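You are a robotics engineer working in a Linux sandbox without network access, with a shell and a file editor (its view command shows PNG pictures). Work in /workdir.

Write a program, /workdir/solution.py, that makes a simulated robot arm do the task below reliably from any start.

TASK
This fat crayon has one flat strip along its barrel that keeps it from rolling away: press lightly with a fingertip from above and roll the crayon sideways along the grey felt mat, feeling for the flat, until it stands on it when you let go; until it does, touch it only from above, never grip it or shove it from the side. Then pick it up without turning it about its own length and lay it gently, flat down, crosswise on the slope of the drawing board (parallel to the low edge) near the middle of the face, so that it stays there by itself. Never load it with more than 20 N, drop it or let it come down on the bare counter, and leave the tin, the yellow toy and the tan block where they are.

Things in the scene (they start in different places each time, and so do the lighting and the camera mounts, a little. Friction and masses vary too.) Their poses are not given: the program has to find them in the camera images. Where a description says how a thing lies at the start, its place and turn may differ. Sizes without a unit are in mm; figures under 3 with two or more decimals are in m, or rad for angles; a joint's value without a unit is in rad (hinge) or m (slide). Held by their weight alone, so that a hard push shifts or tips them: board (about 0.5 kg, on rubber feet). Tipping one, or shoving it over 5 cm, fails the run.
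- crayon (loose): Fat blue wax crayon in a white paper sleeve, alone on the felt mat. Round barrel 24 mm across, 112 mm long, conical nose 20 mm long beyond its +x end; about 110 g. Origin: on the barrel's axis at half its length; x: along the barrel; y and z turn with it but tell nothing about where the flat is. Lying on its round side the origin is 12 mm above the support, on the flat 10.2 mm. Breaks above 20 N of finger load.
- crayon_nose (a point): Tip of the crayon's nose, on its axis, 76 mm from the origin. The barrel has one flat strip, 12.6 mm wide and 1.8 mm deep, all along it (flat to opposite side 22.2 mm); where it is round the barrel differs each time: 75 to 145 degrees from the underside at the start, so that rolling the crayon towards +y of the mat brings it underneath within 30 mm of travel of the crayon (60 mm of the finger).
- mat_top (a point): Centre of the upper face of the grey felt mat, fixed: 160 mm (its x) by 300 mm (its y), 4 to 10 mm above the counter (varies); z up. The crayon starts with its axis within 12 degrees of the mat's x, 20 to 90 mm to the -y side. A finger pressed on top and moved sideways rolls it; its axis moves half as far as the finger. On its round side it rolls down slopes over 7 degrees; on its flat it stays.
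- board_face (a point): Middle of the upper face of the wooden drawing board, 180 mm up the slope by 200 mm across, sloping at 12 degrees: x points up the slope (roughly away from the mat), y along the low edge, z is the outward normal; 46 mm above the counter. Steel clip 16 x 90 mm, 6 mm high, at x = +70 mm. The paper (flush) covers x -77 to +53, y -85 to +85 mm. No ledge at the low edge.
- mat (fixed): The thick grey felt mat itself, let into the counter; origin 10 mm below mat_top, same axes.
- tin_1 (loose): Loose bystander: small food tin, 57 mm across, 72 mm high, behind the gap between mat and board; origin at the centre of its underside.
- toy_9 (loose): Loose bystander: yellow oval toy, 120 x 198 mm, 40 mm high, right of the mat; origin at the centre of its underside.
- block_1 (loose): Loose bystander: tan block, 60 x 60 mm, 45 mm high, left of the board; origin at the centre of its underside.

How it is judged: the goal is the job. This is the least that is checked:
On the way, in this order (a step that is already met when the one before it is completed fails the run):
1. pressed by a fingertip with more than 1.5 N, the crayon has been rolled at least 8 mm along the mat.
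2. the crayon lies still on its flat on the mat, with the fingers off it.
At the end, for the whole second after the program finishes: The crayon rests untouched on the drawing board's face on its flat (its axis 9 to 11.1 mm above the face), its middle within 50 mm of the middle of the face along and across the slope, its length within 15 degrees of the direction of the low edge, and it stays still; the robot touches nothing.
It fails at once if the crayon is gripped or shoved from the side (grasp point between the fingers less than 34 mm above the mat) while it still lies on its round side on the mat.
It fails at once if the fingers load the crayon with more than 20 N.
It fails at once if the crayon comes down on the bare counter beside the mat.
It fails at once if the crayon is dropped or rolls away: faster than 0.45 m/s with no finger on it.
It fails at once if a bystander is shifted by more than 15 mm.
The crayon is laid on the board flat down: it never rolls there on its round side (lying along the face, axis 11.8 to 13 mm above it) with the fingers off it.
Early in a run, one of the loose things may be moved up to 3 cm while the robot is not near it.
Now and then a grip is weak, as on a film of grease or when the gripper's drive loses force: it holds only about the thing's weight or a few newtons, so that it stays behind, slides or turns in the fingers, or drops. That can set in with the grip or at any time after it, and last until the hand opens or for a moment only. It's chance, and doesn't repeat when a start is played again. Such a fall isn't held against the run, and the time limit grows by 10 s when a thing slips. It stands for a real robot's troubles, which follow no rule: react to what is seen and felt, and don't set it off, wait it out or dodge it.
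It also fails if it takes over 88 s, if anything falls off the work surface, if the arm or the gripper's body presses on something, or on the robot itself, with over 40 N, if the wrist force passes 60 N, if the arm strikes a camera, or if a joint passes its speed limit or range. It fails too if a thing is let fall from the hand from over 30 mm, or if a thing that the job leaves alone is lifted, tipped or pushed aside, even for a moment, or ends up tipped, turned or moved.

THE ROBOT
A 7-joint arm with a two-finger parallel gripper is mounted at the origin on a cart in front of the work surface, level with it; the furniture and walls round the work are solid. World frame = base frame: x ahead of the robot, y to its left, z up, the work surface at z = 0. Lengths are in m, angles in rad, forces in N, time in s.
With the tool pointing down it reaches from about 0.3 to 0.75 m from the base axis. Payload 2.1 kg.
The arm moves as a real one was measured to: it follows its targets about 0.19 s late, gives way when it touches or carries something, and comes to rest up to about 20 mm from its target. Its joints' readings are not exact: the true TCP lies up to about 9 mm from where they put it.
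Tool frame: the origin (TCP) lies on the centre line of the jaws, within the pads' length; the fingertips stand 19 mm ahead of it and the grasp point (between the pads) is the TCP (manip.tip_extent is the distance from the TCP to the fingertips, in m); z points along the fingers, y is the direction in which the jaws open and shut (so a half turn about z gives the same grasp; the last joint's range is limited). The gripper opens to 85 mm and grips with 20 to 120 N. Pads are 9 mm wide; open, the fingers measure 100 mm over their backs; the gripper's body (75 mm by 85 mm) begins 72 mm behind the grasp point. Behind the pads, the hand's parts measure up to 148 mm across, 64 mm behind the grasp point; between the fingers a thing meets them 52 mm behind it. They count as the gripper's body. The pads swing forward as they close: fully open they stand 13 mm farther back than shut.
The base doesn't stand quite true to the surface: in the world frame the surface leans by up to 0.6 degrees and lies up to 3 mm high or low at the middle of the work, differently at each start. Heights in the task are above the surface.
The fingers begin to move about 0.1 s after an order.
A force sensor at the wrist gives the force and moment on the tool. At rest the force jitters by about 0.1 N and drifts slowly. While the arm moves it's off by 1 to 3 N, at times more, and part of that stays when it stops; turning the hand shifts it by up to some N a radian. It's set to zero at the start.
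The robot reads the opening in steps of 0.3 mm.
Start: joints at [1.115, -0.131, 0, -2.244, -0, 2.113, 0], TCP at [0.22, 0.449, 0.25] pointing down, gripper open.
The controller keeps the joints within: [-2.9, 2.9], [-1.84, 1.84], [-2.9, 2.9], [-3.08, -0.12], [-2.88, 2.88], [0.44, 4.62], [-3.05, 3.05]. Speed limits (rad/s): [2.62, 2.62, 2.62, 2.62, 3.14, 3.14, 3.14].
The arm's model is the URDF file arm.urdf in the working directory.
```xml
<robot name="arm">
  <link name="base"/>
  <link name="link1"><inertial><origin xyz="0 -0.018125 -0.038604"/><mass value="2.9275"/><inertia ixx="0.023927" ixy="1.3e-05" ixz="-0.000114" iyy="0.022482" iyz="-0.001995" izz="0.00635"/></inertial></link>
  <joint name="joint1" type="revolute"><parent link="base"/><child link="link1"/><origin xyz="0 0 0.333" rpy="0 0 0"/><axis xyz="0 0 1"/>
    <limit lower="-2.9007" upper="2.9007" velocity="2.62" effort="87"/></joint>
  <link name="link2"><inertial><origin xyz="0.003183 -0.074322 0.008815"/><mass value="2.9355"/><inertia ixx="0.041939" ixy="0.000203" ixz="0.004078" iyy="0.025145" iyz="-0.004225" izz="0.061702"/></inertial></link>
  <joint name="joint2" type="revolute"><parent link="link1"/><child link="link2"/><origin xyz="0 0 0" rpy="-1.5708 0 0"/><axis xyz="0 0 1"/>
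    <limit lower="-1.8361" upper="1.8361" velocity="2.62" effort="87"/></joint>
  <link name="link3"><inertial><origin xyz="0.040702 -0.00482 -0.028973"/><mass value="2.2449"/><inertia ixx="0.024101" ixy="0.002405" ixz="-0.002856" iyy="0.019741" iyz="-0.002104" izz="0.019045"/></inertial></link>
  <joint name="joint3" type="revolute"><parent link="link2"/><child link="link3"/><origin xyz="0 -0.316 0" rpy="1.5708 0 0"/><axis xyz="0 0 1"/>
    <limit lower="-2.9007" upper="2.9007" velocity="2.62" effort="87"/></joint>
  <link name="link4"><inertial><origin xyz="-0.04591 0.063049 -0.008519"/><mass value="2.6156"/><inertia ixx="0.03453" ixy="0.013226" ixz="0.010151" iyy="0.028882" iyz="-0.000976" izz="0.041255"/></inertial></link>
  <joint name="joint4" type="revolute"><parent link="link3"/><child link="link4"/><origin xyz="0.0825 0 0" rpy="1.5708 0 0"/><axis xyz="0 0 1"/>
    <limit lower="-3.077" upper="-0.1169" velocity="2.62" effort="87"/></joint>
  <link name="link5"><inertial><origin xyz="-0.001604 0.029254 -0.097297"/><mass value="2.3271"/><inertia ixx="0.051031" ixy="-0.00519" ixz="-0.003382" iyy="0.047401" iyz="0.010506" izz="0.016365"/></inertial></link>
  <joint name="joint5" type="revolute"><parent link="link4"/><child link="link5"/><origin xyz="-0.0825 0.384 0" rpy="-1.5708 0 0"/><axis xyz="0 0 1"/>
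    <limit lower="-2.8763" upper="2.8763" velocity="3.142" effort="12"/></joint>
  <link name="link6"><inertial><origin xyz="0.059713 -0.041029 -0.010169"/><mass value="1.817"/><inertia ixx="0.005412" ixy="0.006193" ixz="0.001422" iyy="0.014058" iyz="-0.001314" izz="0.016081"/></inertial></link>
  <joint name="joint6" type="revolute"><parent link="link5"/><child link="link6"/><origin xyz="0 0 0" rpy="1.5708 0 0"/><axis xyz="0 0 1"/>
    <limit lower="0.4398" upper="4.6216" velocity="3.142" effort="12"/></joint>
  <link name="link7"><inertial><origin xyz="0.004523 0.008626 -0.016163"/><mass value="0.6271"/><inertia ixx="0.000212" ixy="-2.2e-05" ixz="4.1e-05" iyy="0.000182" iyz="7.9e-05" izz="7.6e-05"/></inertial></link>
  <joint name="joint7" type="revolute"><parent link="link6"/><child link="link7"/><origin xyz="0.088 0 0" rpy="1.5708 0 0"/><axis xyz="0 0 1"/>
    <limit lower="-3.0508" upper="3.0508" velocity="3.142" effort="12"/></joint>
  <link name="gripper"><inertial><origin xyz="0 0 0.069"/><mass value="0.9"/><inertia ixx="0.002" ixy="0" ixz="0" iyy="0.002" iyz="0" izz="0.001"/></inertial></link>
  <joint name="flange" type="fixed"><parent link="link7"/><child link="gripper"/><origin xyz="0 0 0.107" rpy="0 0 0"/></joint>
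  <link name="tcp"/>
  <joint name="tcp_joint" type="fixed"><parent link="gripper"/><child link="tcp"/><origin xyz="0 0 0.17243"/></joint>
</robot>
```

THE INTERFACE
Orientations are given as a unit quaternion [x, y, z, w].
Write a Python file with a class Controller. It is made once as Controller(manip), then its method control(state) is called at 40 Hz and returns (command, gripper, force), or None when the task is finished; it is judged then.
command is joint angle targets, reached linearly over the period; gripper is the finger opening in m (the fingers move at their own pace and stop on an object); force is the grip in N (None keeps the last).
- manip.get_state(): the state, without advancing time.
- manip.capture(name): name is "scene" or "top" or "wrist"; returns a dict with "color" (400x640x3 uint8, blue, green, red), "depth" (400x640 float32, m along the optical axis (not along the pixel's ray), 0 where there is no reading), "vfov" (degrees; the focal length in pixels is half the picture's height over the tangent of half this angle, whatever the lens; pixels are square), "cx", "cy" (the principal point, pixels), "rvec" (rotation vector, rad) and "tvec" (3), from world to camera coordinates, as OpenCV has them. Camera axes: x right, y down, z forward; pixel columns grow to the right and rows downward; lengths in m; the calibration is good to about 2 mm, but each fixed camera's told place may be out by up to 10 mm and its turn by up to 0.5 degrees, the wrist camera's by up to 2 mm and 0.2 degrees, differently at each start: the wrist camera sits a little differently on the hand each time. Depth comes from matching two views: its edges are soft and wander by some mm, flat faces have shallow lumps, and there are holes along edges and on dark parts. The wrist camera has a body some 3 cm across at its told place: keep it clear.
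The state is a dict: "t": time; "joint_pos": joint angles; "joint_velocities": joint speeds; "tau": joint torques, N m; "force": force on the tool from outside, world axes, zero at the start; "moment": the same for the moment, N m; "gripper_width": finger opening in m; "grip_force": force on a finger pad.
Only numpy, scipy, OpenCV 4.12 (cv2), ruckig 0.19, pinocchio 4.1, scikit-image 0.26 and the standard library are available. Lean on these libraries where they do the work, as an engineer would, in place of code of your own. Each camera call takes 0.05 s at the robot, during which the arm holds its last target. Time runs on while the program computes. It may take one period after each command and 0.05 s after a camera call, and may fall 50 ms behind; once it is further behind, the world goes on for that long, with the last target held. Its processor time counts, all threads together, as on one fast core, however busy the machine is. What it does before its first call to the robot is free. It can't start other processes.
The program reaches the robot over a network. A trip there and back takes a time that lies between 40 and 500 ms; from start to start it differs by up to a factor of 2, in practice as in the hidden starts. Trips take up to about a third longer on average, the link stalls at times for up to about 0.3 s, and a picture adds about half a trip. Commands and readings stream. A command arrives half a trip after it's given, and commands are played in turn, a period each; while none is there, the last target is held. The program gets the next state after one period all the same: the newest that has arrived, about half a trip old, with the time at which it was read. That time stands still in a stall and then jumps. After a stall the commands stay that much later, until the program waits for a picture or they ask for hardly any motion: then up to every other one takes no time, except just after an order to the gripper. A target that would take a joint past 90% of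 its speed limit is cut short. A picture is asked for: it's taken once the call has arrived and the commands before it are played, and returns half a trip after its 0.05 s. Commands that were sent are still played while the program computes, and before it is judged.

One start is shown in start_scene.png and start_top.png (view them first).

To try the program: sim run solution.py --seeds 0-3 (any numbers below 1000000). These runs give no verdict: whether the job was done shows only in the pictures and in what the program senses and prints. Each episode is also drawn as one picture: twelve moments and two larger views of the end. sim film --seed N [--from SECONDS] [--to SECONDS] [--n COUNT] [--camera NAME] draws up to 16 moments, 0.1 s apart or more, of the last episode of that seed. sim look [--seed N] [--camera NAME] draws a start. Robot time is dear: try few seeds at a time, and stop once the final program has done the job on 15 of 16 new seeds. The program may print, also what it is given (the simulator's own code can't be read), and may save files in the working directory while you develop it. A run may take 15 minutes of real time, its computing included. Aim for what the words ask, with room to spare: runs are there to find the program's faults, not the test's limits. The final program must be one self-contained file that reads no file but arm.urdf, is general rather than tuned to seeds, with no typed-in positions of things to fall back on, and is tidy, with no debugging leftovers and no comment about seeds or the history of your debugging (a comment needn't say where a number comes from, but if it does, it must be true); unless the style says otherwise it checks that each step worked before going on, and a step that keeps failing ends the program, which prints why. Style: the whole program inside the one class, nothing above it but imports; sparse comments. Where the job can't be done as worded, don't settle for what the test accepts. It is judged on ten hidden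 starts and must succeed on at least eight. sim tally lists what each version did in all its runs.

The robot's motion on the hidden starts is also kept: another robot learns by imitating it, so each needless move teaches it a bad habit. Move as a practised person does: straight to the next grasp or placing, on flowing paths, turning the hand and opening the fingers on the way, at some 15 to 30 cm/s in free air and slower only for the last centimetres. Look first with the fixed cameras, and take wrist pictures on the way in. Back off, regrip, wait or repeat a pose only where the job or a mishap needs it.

View /workdir/start_scene.png

View /workdir/start_top.png

```bash
cd /workdir; ls -la; cat arm.urdf | head -50; sim --help; sim run --help; sim film --help; sim look --help; nproc
```

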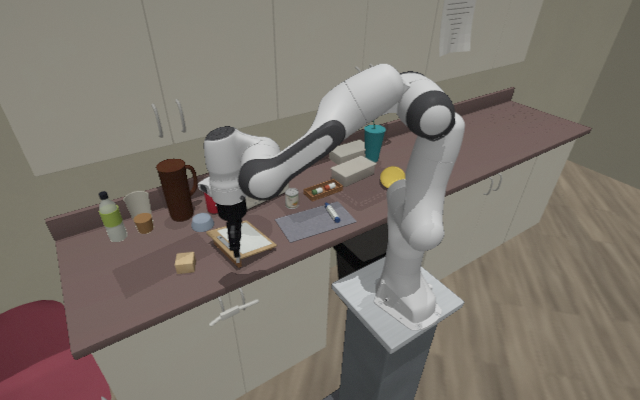

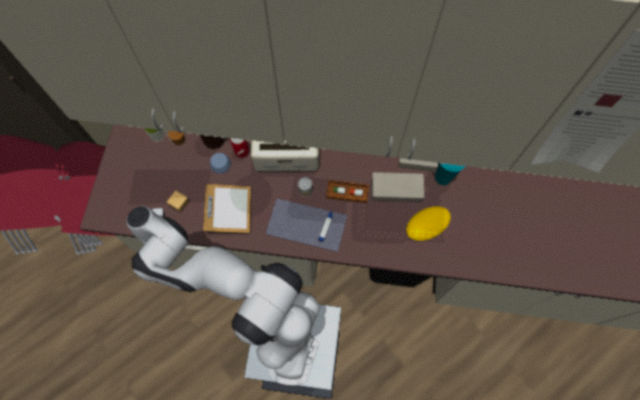

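```text
total 676
drwxr-xr-x  3 agent agent   4096 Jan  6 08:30 .
drwxr-xr-x 23 root  root    4096 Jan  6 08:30 ..
-rw-r--r--  1 agent agent   3549 Jan  1  1970 arm.urdf
drwxr-xr-x  2 agent agent   4096 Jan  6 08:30 pics
-rw-r--r--  1 agent agent 296979 Jan  1  1970 start_scene.png
-rw-r--r--  1 agent agent 375748 Jan  1  1970 start_top.png
<robot name="arm">
  <link name="base"/>
  <link name="link1"><inertial><origin xyz="0 -0.018125 -0.038604"/><mass value="2.9275"/><inertia ixx="0.023927" ixy="1.3e-05" ixz="-0.000114" iyy="0.022482" iyz="-0.001995" izz="0.00635"/></inertial></link>
  <joint name="joint1" type="revolute"><parent link="base"/><child link="link1"/><origin xyz="0 0 0.333" rpy="0 0 0"/><axis xyz="0 0 1"/>
    <limit lower="-2.9007" upper="2.9007" velocity="2.62" effort="87"/></joint>
  <link name="link2"><inertial><origin xyz="0.003183 -0.074322 0.008815"/><mass value="2.9355"/><inertia ixx="0.041939" ixy="0.000203" ixz="0.004078" iyy="0.025145" iyz="-0.004225" izz="0.061702"/></inertial></link>
  <joint name="joint2" type="revolute"><parent link="link1"/><child link="link2"/><origin xyz="0 0 0" rpy="-1.5708 0 0"/><axis xyz="0 0 1"/>
    <limit lower="-1.8361" upper="1.8361" velocity="2.62" effort="87"/></joint>
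  <link name="link3"><inertial><origin xyz="0.040702 -0.00482 -0.028973"/><mass value="2.2449"/><inertia ixx="0.024101" ixy="0.002405" ixz="-0.002856" iyy="0.019741" iyz="-0.002104" izz="0.019045"/></inertial></link>
  <joint name="joint3" type="revolute"><parent link="link2"/><child link="link3"/><origin xyz="0 -0.316 0" rpy="1.5708 0 0"/><axis xyz="0 0 1"/>
    <limit lower="-2.9007" upper="2.9007" velocity="2.62" effort="87"/></joint>
  <link name="link4"><inertial><origin xyz="-0.04591 0.063049 -0.008519"/><mass value="2.6156"/><inertia ixx="0.03453" ixy="0.013226" ixz="0.010151" iyy="0.028882" iyz="-0.000976" izz="0.041255"/></inertial></link>
  <joint name="joint4" type="revolute"><parent link="link3"/><child link="link4"/><origin xyz="0.0825 0 0" rpy="1.5708 0 0"/><axis xyz="0 0 1"/>
    <limit lower="-3.077" upper="-0.1169" velocity="2.62" effort="87"/></joint>
  <link name="link5"><inertial><origin xyz="-0.001604 0.029254 -0.097297"/><mass value="2.3271"/><inertia ixx="0.051031" ixy="-0.00519" ixz="-0.003382" iyy="0.047401" iyz="0.010506" izz="0.016365"/></inertial></link>
  <joint name="joint5" type="revolute"><parent link="link4"/><child link="link5"/><origin xyz="-0.0825 0.384 0" rpy="-1.5708 0 0"/><axis xyz="0 0 1"/>
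    <limit lower="-2.8763" upper="2.8763" velocity="3.142" effort="12"/></joint>
  <link name="link6"><inertial><origin xyz="0.059713 -0.041029 -0.010169"/><mass value="1.817"/><inertia ixx="0.005412" ixy="0.006193" ixz="0.001422" iyy="0.014058" iyz="-0.001314" izz="0.016081"/></inertial></link>
  <joint name="joint6" type="revolute"><parent link="link5"/><child link="link6"/><origin xyz="0 0 0" rpy="1.5708 0 0"/><axis xyz="0 0 1"/>
    <limit lower="0.4398" upper="4.6216" velocity="3.142" effort="12"/></joint>
  <link name="link7"><inertial><origin xyz="0.004523 0.008626 -0.016163"/><mass value="0.6271"/><inertia ixx="0.000212" ixy="-2.2e-05" ixz="4.1e-05" iyy="0.000182" iyz="7.9e-05" izz="7.6e-05"/></inertial></link>
  <joint name="joint7" type="revolute"><parent link="link6"/><child link="link7"/><origin xyz="0.088 0 0" rpy="1.5708 0 0"/><axis xyz="0 0 1"/>
    <limit lower="-3.0508" upper="3.0508" velocity="3.142" effort="12"/></joint>
  <link name="gripper"><inertial><origin xyz="0 0 0.069"/><mass value="0.9"/><inertia ixx="0.002" ixy="0" ixz="0" iyy="0.002" iyz="0" izz="0.001"/></inertial></link>
  <joint name="flange" type="fixed"><parent link="link7"/><child link="gripper"/><origin xyz="0 0 0.107" rpy="0 0 0"/></joint>
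  <link name="tcp"/>
  <joint name="tcp_joint" type="fixed"><parent link="gripper"/><child link="tcp"/><origin xyz="0 0 0.17243"/></joint>
</robot>usage: sim [-h] {run,look,film,tally} ...

positional arguments:
  {run,look,film,tally}

options:
  -h, --help            show this help message and exit
usage: sim run [-h] [--seeds SEEDS] [--film] program

positional arguments:
  program

options:
  -h, --help     show this help message and exit
  --seeds SEEDS
  --film
usage: sim film [-h] [--seed SEED] [--from START] [--to STOP] [--n N]
                [--camera CAMERA]

options:
  -h, --help       show this help message and exit
  --seed SEED
  --from START
  --to STOP
  --n N
  --camera CAMERA
usage: sim look [-h] [--seed SEED] [--camera CAMERA]

options:
  -h, --help       show this help message and exit
  --seed SEED
  --camera CAMERA
4
```

```bash
cd /workdir; mkdir -p data; cat > probe.py <<'E'
import numpy as np, pickle, time, os
class Controller:
    def __init__(s, manip):
        s.m=manip
        print([a for a in dir(manip) if not a.startswith('_')], manip.tip_extent)
        st=manip.get_state(); print(st)
        d={'st':st}
        for n in ('scene','top','wrist'):
            d[n]=manip.capture(n); print(n, manip.get_state()['t'], {k:v for k,v in d[n].items() if k not in('color','depth')})
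        k=len(os.listdir('data'))
        pickle.dump(d,open(f'data/p{k}_{os.getpid()}.pkl','wb'))
    def control(s, st):
        return None
E
sim run probe.py --seeds 0-3; ls data pics; sim look --seed 1 --camera wrist
```

```text
seed 0: ran (1.96 s)
  peaks (forces smoothed over 0.04 s; joint_speed as a share of its limit): {'wrist_N': 0.02, 'joint_speed': 0.0}
  printed:
    ['PlanningError', 'capture', 'get_state', 'tip_extent'] 0.019
    {'t': 0.0, 'joint_pos': array([ 1.11499568e+00, -1.28872553e-01,  8.22507596e-06, -2.24336135e+00,
            4.27738094e-08,  2.11273039e+00,  7.93128224e-06]), 'joint_velocities': array([-0.00372442, -0.00113225, -0.00262834,  0.00035808,  0.00181498,
            0.00598511,  0.00068467]), 'tau': array([ -0.07435017, -26.84641222,  -0.20147549,  23.23447368,
             0.68246739,   2.39949531,  -0.06286161]), 'force': array([0., 0., 0.]), 'moment': array([-0.00303771, -0.0019649 , -0.00456919]), 'grip_force': 0.0, 'gripper_width': 0.085424}
    scene 0.15 {'vfov': 55.62673136695044, 'cx': 313.8944344459048, 'cy': 199.35953019176065, 'rvec': array([ 1.11669793, -2.19914201,  1.09682227]), 'tvec': array([0.25720676, 0.278984  , 1.26611508])}
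    top 0.3917 {'vfov': 42.786343932233585, 'cx': 319.0366093397171, 'cy': 207.1395581691553, 'rvec': array([ 2.13623457, -1.87203187,  0.34562355]), 'tvec': array([-0.06879464,  0.50587747,  1.89530011])}
    wrist 0.6083 {'vfov': 65.0512289154872, 'cx': 322.1722338306714, 'cy': 199.79807962380917, 'rvec': array([-0.68782662, -2.97266185, -0.41439038]), 'tvec': array([ 0.00731503, -0.51539879,  0.27124539])}
seed 1: ran (1.96 s)
  peaks (forces smoothed over 0.04 s; joint_speed as a share of its limit): {'wrist_N': 0.04, 'joint_speed': 0.0}
  printed:
    ['PlanningError', 'capture', 'get_state', 'tip_extent'] 0.019
    {'t': 0.0, 'joint_pos': array([ 1.11500092e+00, -1.28853958e-01,  9.34659247e-07, -2.24336524e+00,
            1.36482845e-06,  2.11274978e+00, -1.95779719e-06]), 'joint_velocities': array([-0.00313734, -0.00041319,  0.00338528,  0.00264148,  0.00197152,
            0.0029491 ,  0.00187518]), 'tau': array([ -0.20166978, -26.59853312,  -0.34346862,  23.31350904,
             0.68860805,   2.42123879,  -0.06329059]), 'force': array([0., 0., 0.]), 'moment': array([ 0.00450893, -0.01031621,  0.00305216]), 'grip_force': 0.0, 'gripper_width': 0.085424}
    scene 0.1583 {'vfov': 55.62673136695044, 'cx': 313.8944344459048, 'cy': 199.35953019176065, 'rvec': array([ 1.17345674, -2.17157197,  1.10565394]), 'tvec': array([0.29831289, 0.29774155, 1.25575615])}
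    top 0.3917 {'vfov': 42.786343932233585, 'cx': 319.0366093397171, 'cy': 207.1395581691553, 'rvec': array([ 2.12201826, -1.91513446,  0.31979752]), 'tvec': array([-0.05496179,  0.47125098,  1.89914768])}
    wrist 0.5917 {'vfov': 65.0512289154872, 'cx': 322.1722338306714, 'cy': 199.79807962380917, 'rvec': array([-0.68782713, -2.97266465, -0.41438019]), 'tvec': array([ 0.00731509, -0.51539656,  0.27124025])}
seed 2: ran (2.27 s)
  peaks (forces smoothed over 0.04 s; joint_speed as a share of its limit): {'wrist_N': 0.03, 'joint_speed': 0.0}
  printed:
    ['PlanningError', 'capture', 'get_state', 'tip_extent'] 0.019
    {'t': 0.0, 'joint_pos': array([ 1.11500770e+00, -1.28870803e-01,  4.17371306e-06, -2.24336233e+00,
           -4.28969031e-06,  2.11274787e+00,  1.25130196e-06]), 'joint_velocities': array([ 0.00223793,  0.00146737,  0.00221377, -0.00302336,  0.00184445,
            0.00081297,  0.00084825]), 'tau': array([ -0.0429727 , -26.90138103,  -0.17156341,  23.21742037,
             0.68375275,   2.3952895 ,  -0.06878947]), 'force': array([0., 0., 0.]), 'moment': array([ 0.00113556,  0.00592428, -0.00322658]), 'grip_force': 0.0, 'gripper_width': 0.085424}
    scene 0.2667 {'vfov': 55.62673136695044, 'cx': 313.8944344459048, 'cy': 199.35953019176065, 'rvec': array([ 1.16219905, -2.17688818,  1.10141697]), 'tvec': array([0.26103237, 0.28473254, 1.26861404])}
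    top 0.55 {'vfov': 42.786343932233585, 'cx': 319.0366093397171, 'cy': 207.1395581691553, 'rvec': array([ 2.10778336, -1.89487659,  0.33296983]), 'tvec': array([-0.06202271,  0.4955397 ,  1.92294923])}
    wrist 0.8917 {'vfov': 65.0512289154872, 'cx': 322.1722338306714, 'cy': 199.79807962380917, 'rvec': array([-0.68782636, -2.97266103, -0.41439337]), 'tvec': array([ 0.00731683, -0.51539362,  0.27123917])}
seed 3: ran (2.18 s)
  peaks (forces smoothed over 0.04 s; joint_speed as a share of its limit): {'wrist_N': 0.03, 'joint_speed': 0.0}
  printed:
    ['PlanningError', 'capture', 'get_state', 'tip_extent'] 0.019
    {'t': 0.0, 'joint_pos': array([ 1.11500289e+00, -1.28871436e-01, -9.93201912e-07, -2.24336270e+00,
            8.37502841e-06,  2.11274075e+00,  2.95983022e-06]), 'joint_velocities': array([ 4.05953013e-04,  2.07658276e-03, -7.51565659e-04, -1.70839249e-03,
            1.17860515e-05, -2.30860287e-03, -3.16418438e-05]), 'tau': array([  0.2038439 , -26.89712125,   0.10087413,  23.21239314,
             0.68870826,   2.3982551 ,  -0.06196779]), 'force': array([0., 0., 0.]), 'moment': array([-0.00300089, -0.00417177, -0.00637937]), 'grip_force': 0.0, 'gripper_width': 0.085424}
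    scene 0.2 {'vfov': 55.62673136695044, 'cx': 313.8944344459048, 'cy': 199.35953019176065, 'rvec': array([ 1.19266943, -2.14939659,  1.12587192]), 'tvec': array([0.27373798, 0.30264625, 1.26273094])}
    top 0.525 {'vfov': 42.786343932233585, 'cx': 319.0366093397171, 'cy': 207.1395581691553, 'rvec': array([ 2.14547594, -1.86589658,  0.34604995]), 'tvec': array([-0.08441476,  0.48327141,  1.91139477])}
    wrist 0.8083 {'vfov': 65.0512289154872, 'cx': 322.1722338306714, 'cy': 199.79807962380917, 'rvec': array([-0.68782659, -2.97266094, -0.41439299]), 'tvec': array([ 0.00731559, -0.51539743,  0.27124414])}
4 run
data:
p0_918.pkl
p1_919.pkl
p2_922.pkl
p3_920.pkl

pics:
picture: /workdir/pics/look_1.png
```

```bash
cd /workdir; cat > util.py <<'E'
import numpy as np, cv2, pickle, glob
def cloud(c):
    f=200/np.tan(np.radians(c['vfov'])/2); R=cv2.Rodrigues(np.array(c['rvec']))[0]
    v,u=np.mgrid[:400,:640]; d=c['depth']
    P=np.stack([(u-c['cx'])/f*d,(v-c['cy'])/f*d,d],-1)
    return (P-c['tvec'])@R, -R.T@c['tvec'],R,f
def ortho(c,z=0.,x=(0.2,0.85),y=(-.6,.75),s=0.0015):
    P,o,R,f=cloud(c)
    X,Y=np.meshgrid(np.arange(x[1],x[0],-s),np.arange(y[1],y[0],-s),indexing='ij')
    Q=np.stack([X,Y,X*0+z],-1)@R.T+c['tvec']
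    u=(Q[...,0]/Q[...,2]*f+c['cx']).astype('f4');v=(Q[...,1]/Q[...,2]*f+c['cy']).astype('f4')
    h=np.where(c['depth']>0,P[...,2],-1).astype('f4')
    return cv2.remap(c['color'],u,v,cv2.INTER_CUBIC),cv2.remap(h,u,v,cv2.INTER_NEAREST)
def hcol(h,a=-.01,b=.07): return cv2.applyColorMap(np.clip((h-a)/(b-a)*255,0,255).astype('u1'),cv2.COLORMAP_TURBO)
E
python3 -c "
from util import *
for n in ('top','scene'):
  rows=[]
  for p in sorted(glob.glob('data/p*.pkl')):
    d=pickle.load(open(p,'rb')); c,h=ortho(d[n]); rows.append(np.hstack([c,hcol(h)])); print(cloud(d[n])[1])
  cv2.imwrite(n+'.png',np.vstack(rows))
print(cloud(d['wrist'])[1:])
"
```

View /workdir/top.png

View /workdir/scene.png

View /workdir/pics/look_1.png

```text
[-0.20137416 -0.10429083  1.94971256]
[-0.19079721 -0.10155478  1.94554446]
[-0.22180434 -0.11788407  1.95729744]
[-0.22057523 -0.12573748  1.97045092]
[-0.56753625  0.6831392   0.97890665]
[-0.5417301   0.70866321  0.97922882]
[-0.57248272  0.70126989  0.97030961]
[-0.57537538  0.68471441  0.97913302]
(array([0.19170388, 0.37551169, 0.4018649 ]), array([[-8.98356967e-01,  4.39266144e-01, -1.19168270e-04],
       [ 4.22486671e-01,  8.64114944e-01,  2.73514857e-01],
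       [ 1.20248791e-01,  2.45663630e-01, -9.61867771e-01]]), np.float64(313.62761955475173))
```

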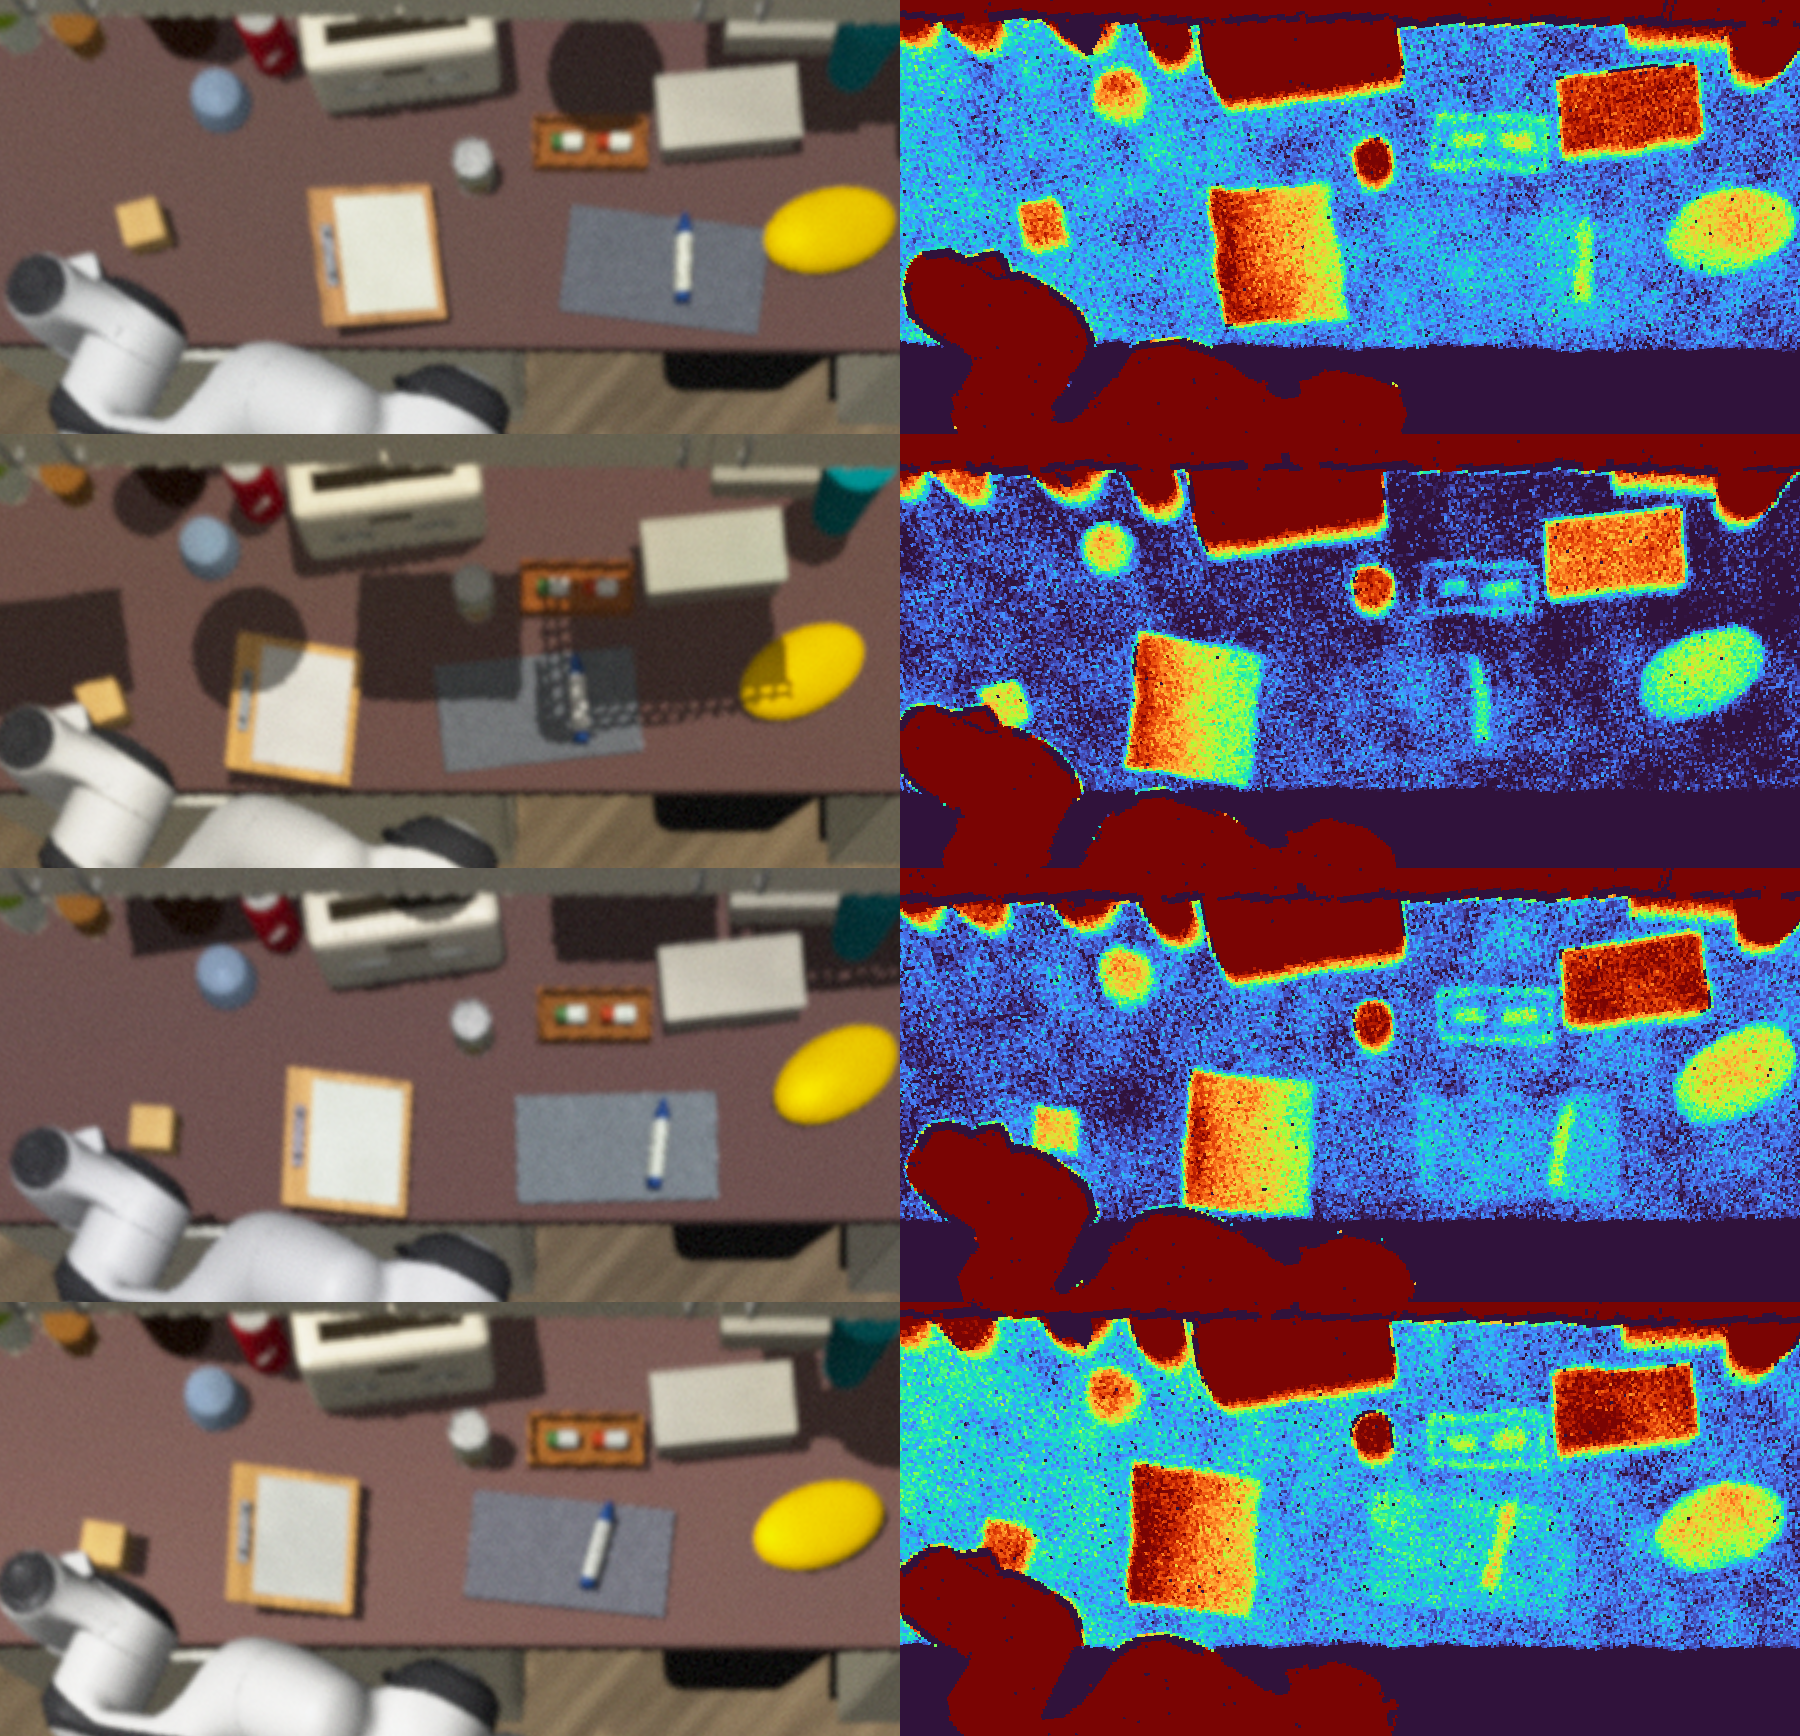

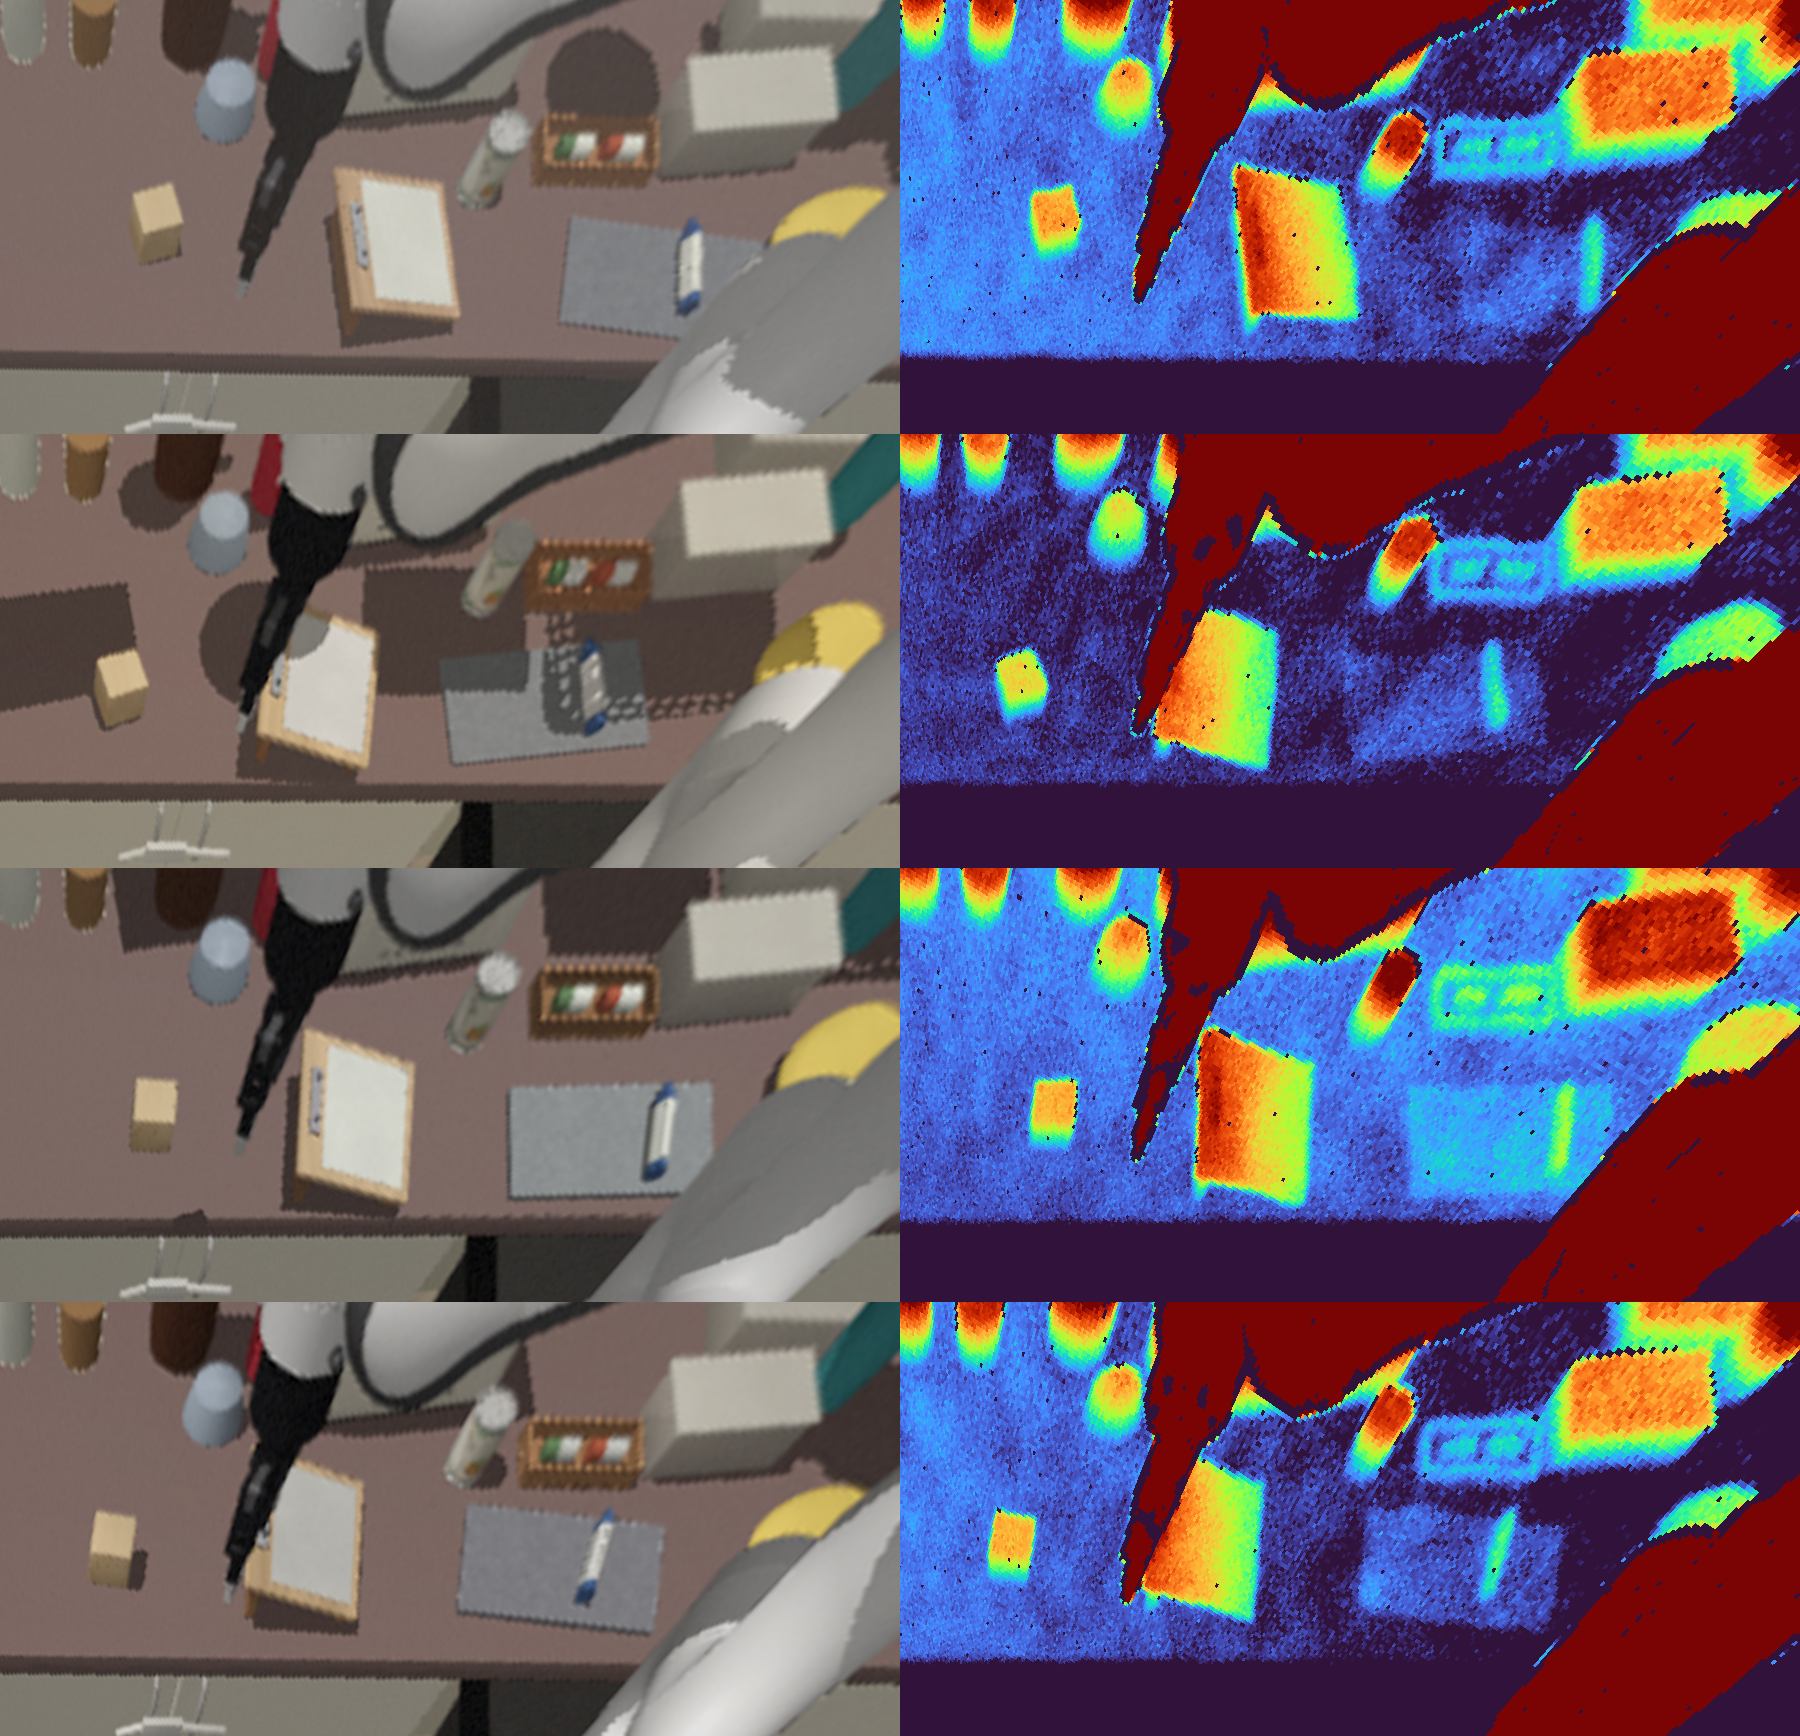

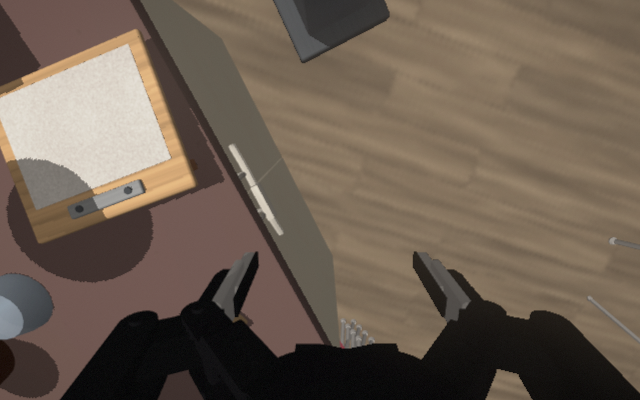

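```bash
cd /workdir; python3 -c "
from util import *
import pinocchio as pin
m=pin.buildModelFromUrdf('arm.urdf');D=m.createData();fid=m.getFrameId('tcp')
rows=[]
for p in sorted(glob.glob('data/p*.pkl')):
    d=pickle.load(open(p,'rb')); 
    pin.framesForwardKinematics(m,D,d['st']['joint_pos']);T=D.oMf[fid]
    P,o,R,f=cloud(d['wrist'])
    print(T.rotation.T@(o-T.translation)); print((T.rotation.T@R.T).round(4))
    c,h=ortho(d['top'],x=(.3,.6),y=(-.45,0),s=.001)
    cf=c.astype('f4')+4; b=(cf[...,0]-cf[...,2])/(cf[...,0]+cf[...,2])
    w=d['wrist']
    rows.append(np.hstack([cv2.resize(c,(600,400)),cv2.resize(hcol(b,0,.7),(600,400)),hcol(w['depth'],.1,.5)]))
print(T)
cv2.imwrite('a.png',np.vstack(rows))
"
```

View /workdir/a.png

```text
[-0.0787236   0.00684466 -0.15237463]
[[-1.000e-03  9.614e-01  2.752e-01]
 [-1.000e+00 -1.000e-03 -2.000e-04]
 [ 1.000e-04 -2.752e-01  9.614e-01]]
[-0.07872434  0.00684309 -0.1523753 ]
[[-1.000e-03  9.614e-01  2.752e-01]
 [-1.000e+00 -1.000e-03 -2.000e-04]
 [ 1.000e-04 -2.752e-01  9.614e-01]]
[-0.07872634  0.00684481 -0.15237477]
[[-1.000e-03  9.614e-01  2.752e-01]
 [-1.000e+00 -1.000e-03 -1.000e-04]
 [ 1.000e-04 -2.752e-01  9.614e-01]]
[-0.07872989  0.0068488  -0.15236902]
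[[-1.000e-03  9.614e-01  2.752e-01]
 [-1.000e+00 -1.000e-03 -2.000e-04]
 [ 1.000e-04 -2.752e-01  9.614e-01]]
  R =
    0.440164     0.897917  -0.00077026
    0.897915    -0.440165  -0.00156431
 -0.00174366 -3.07579e-06    -0.999998
  p = 0.220091 0.448981 0.249359
```

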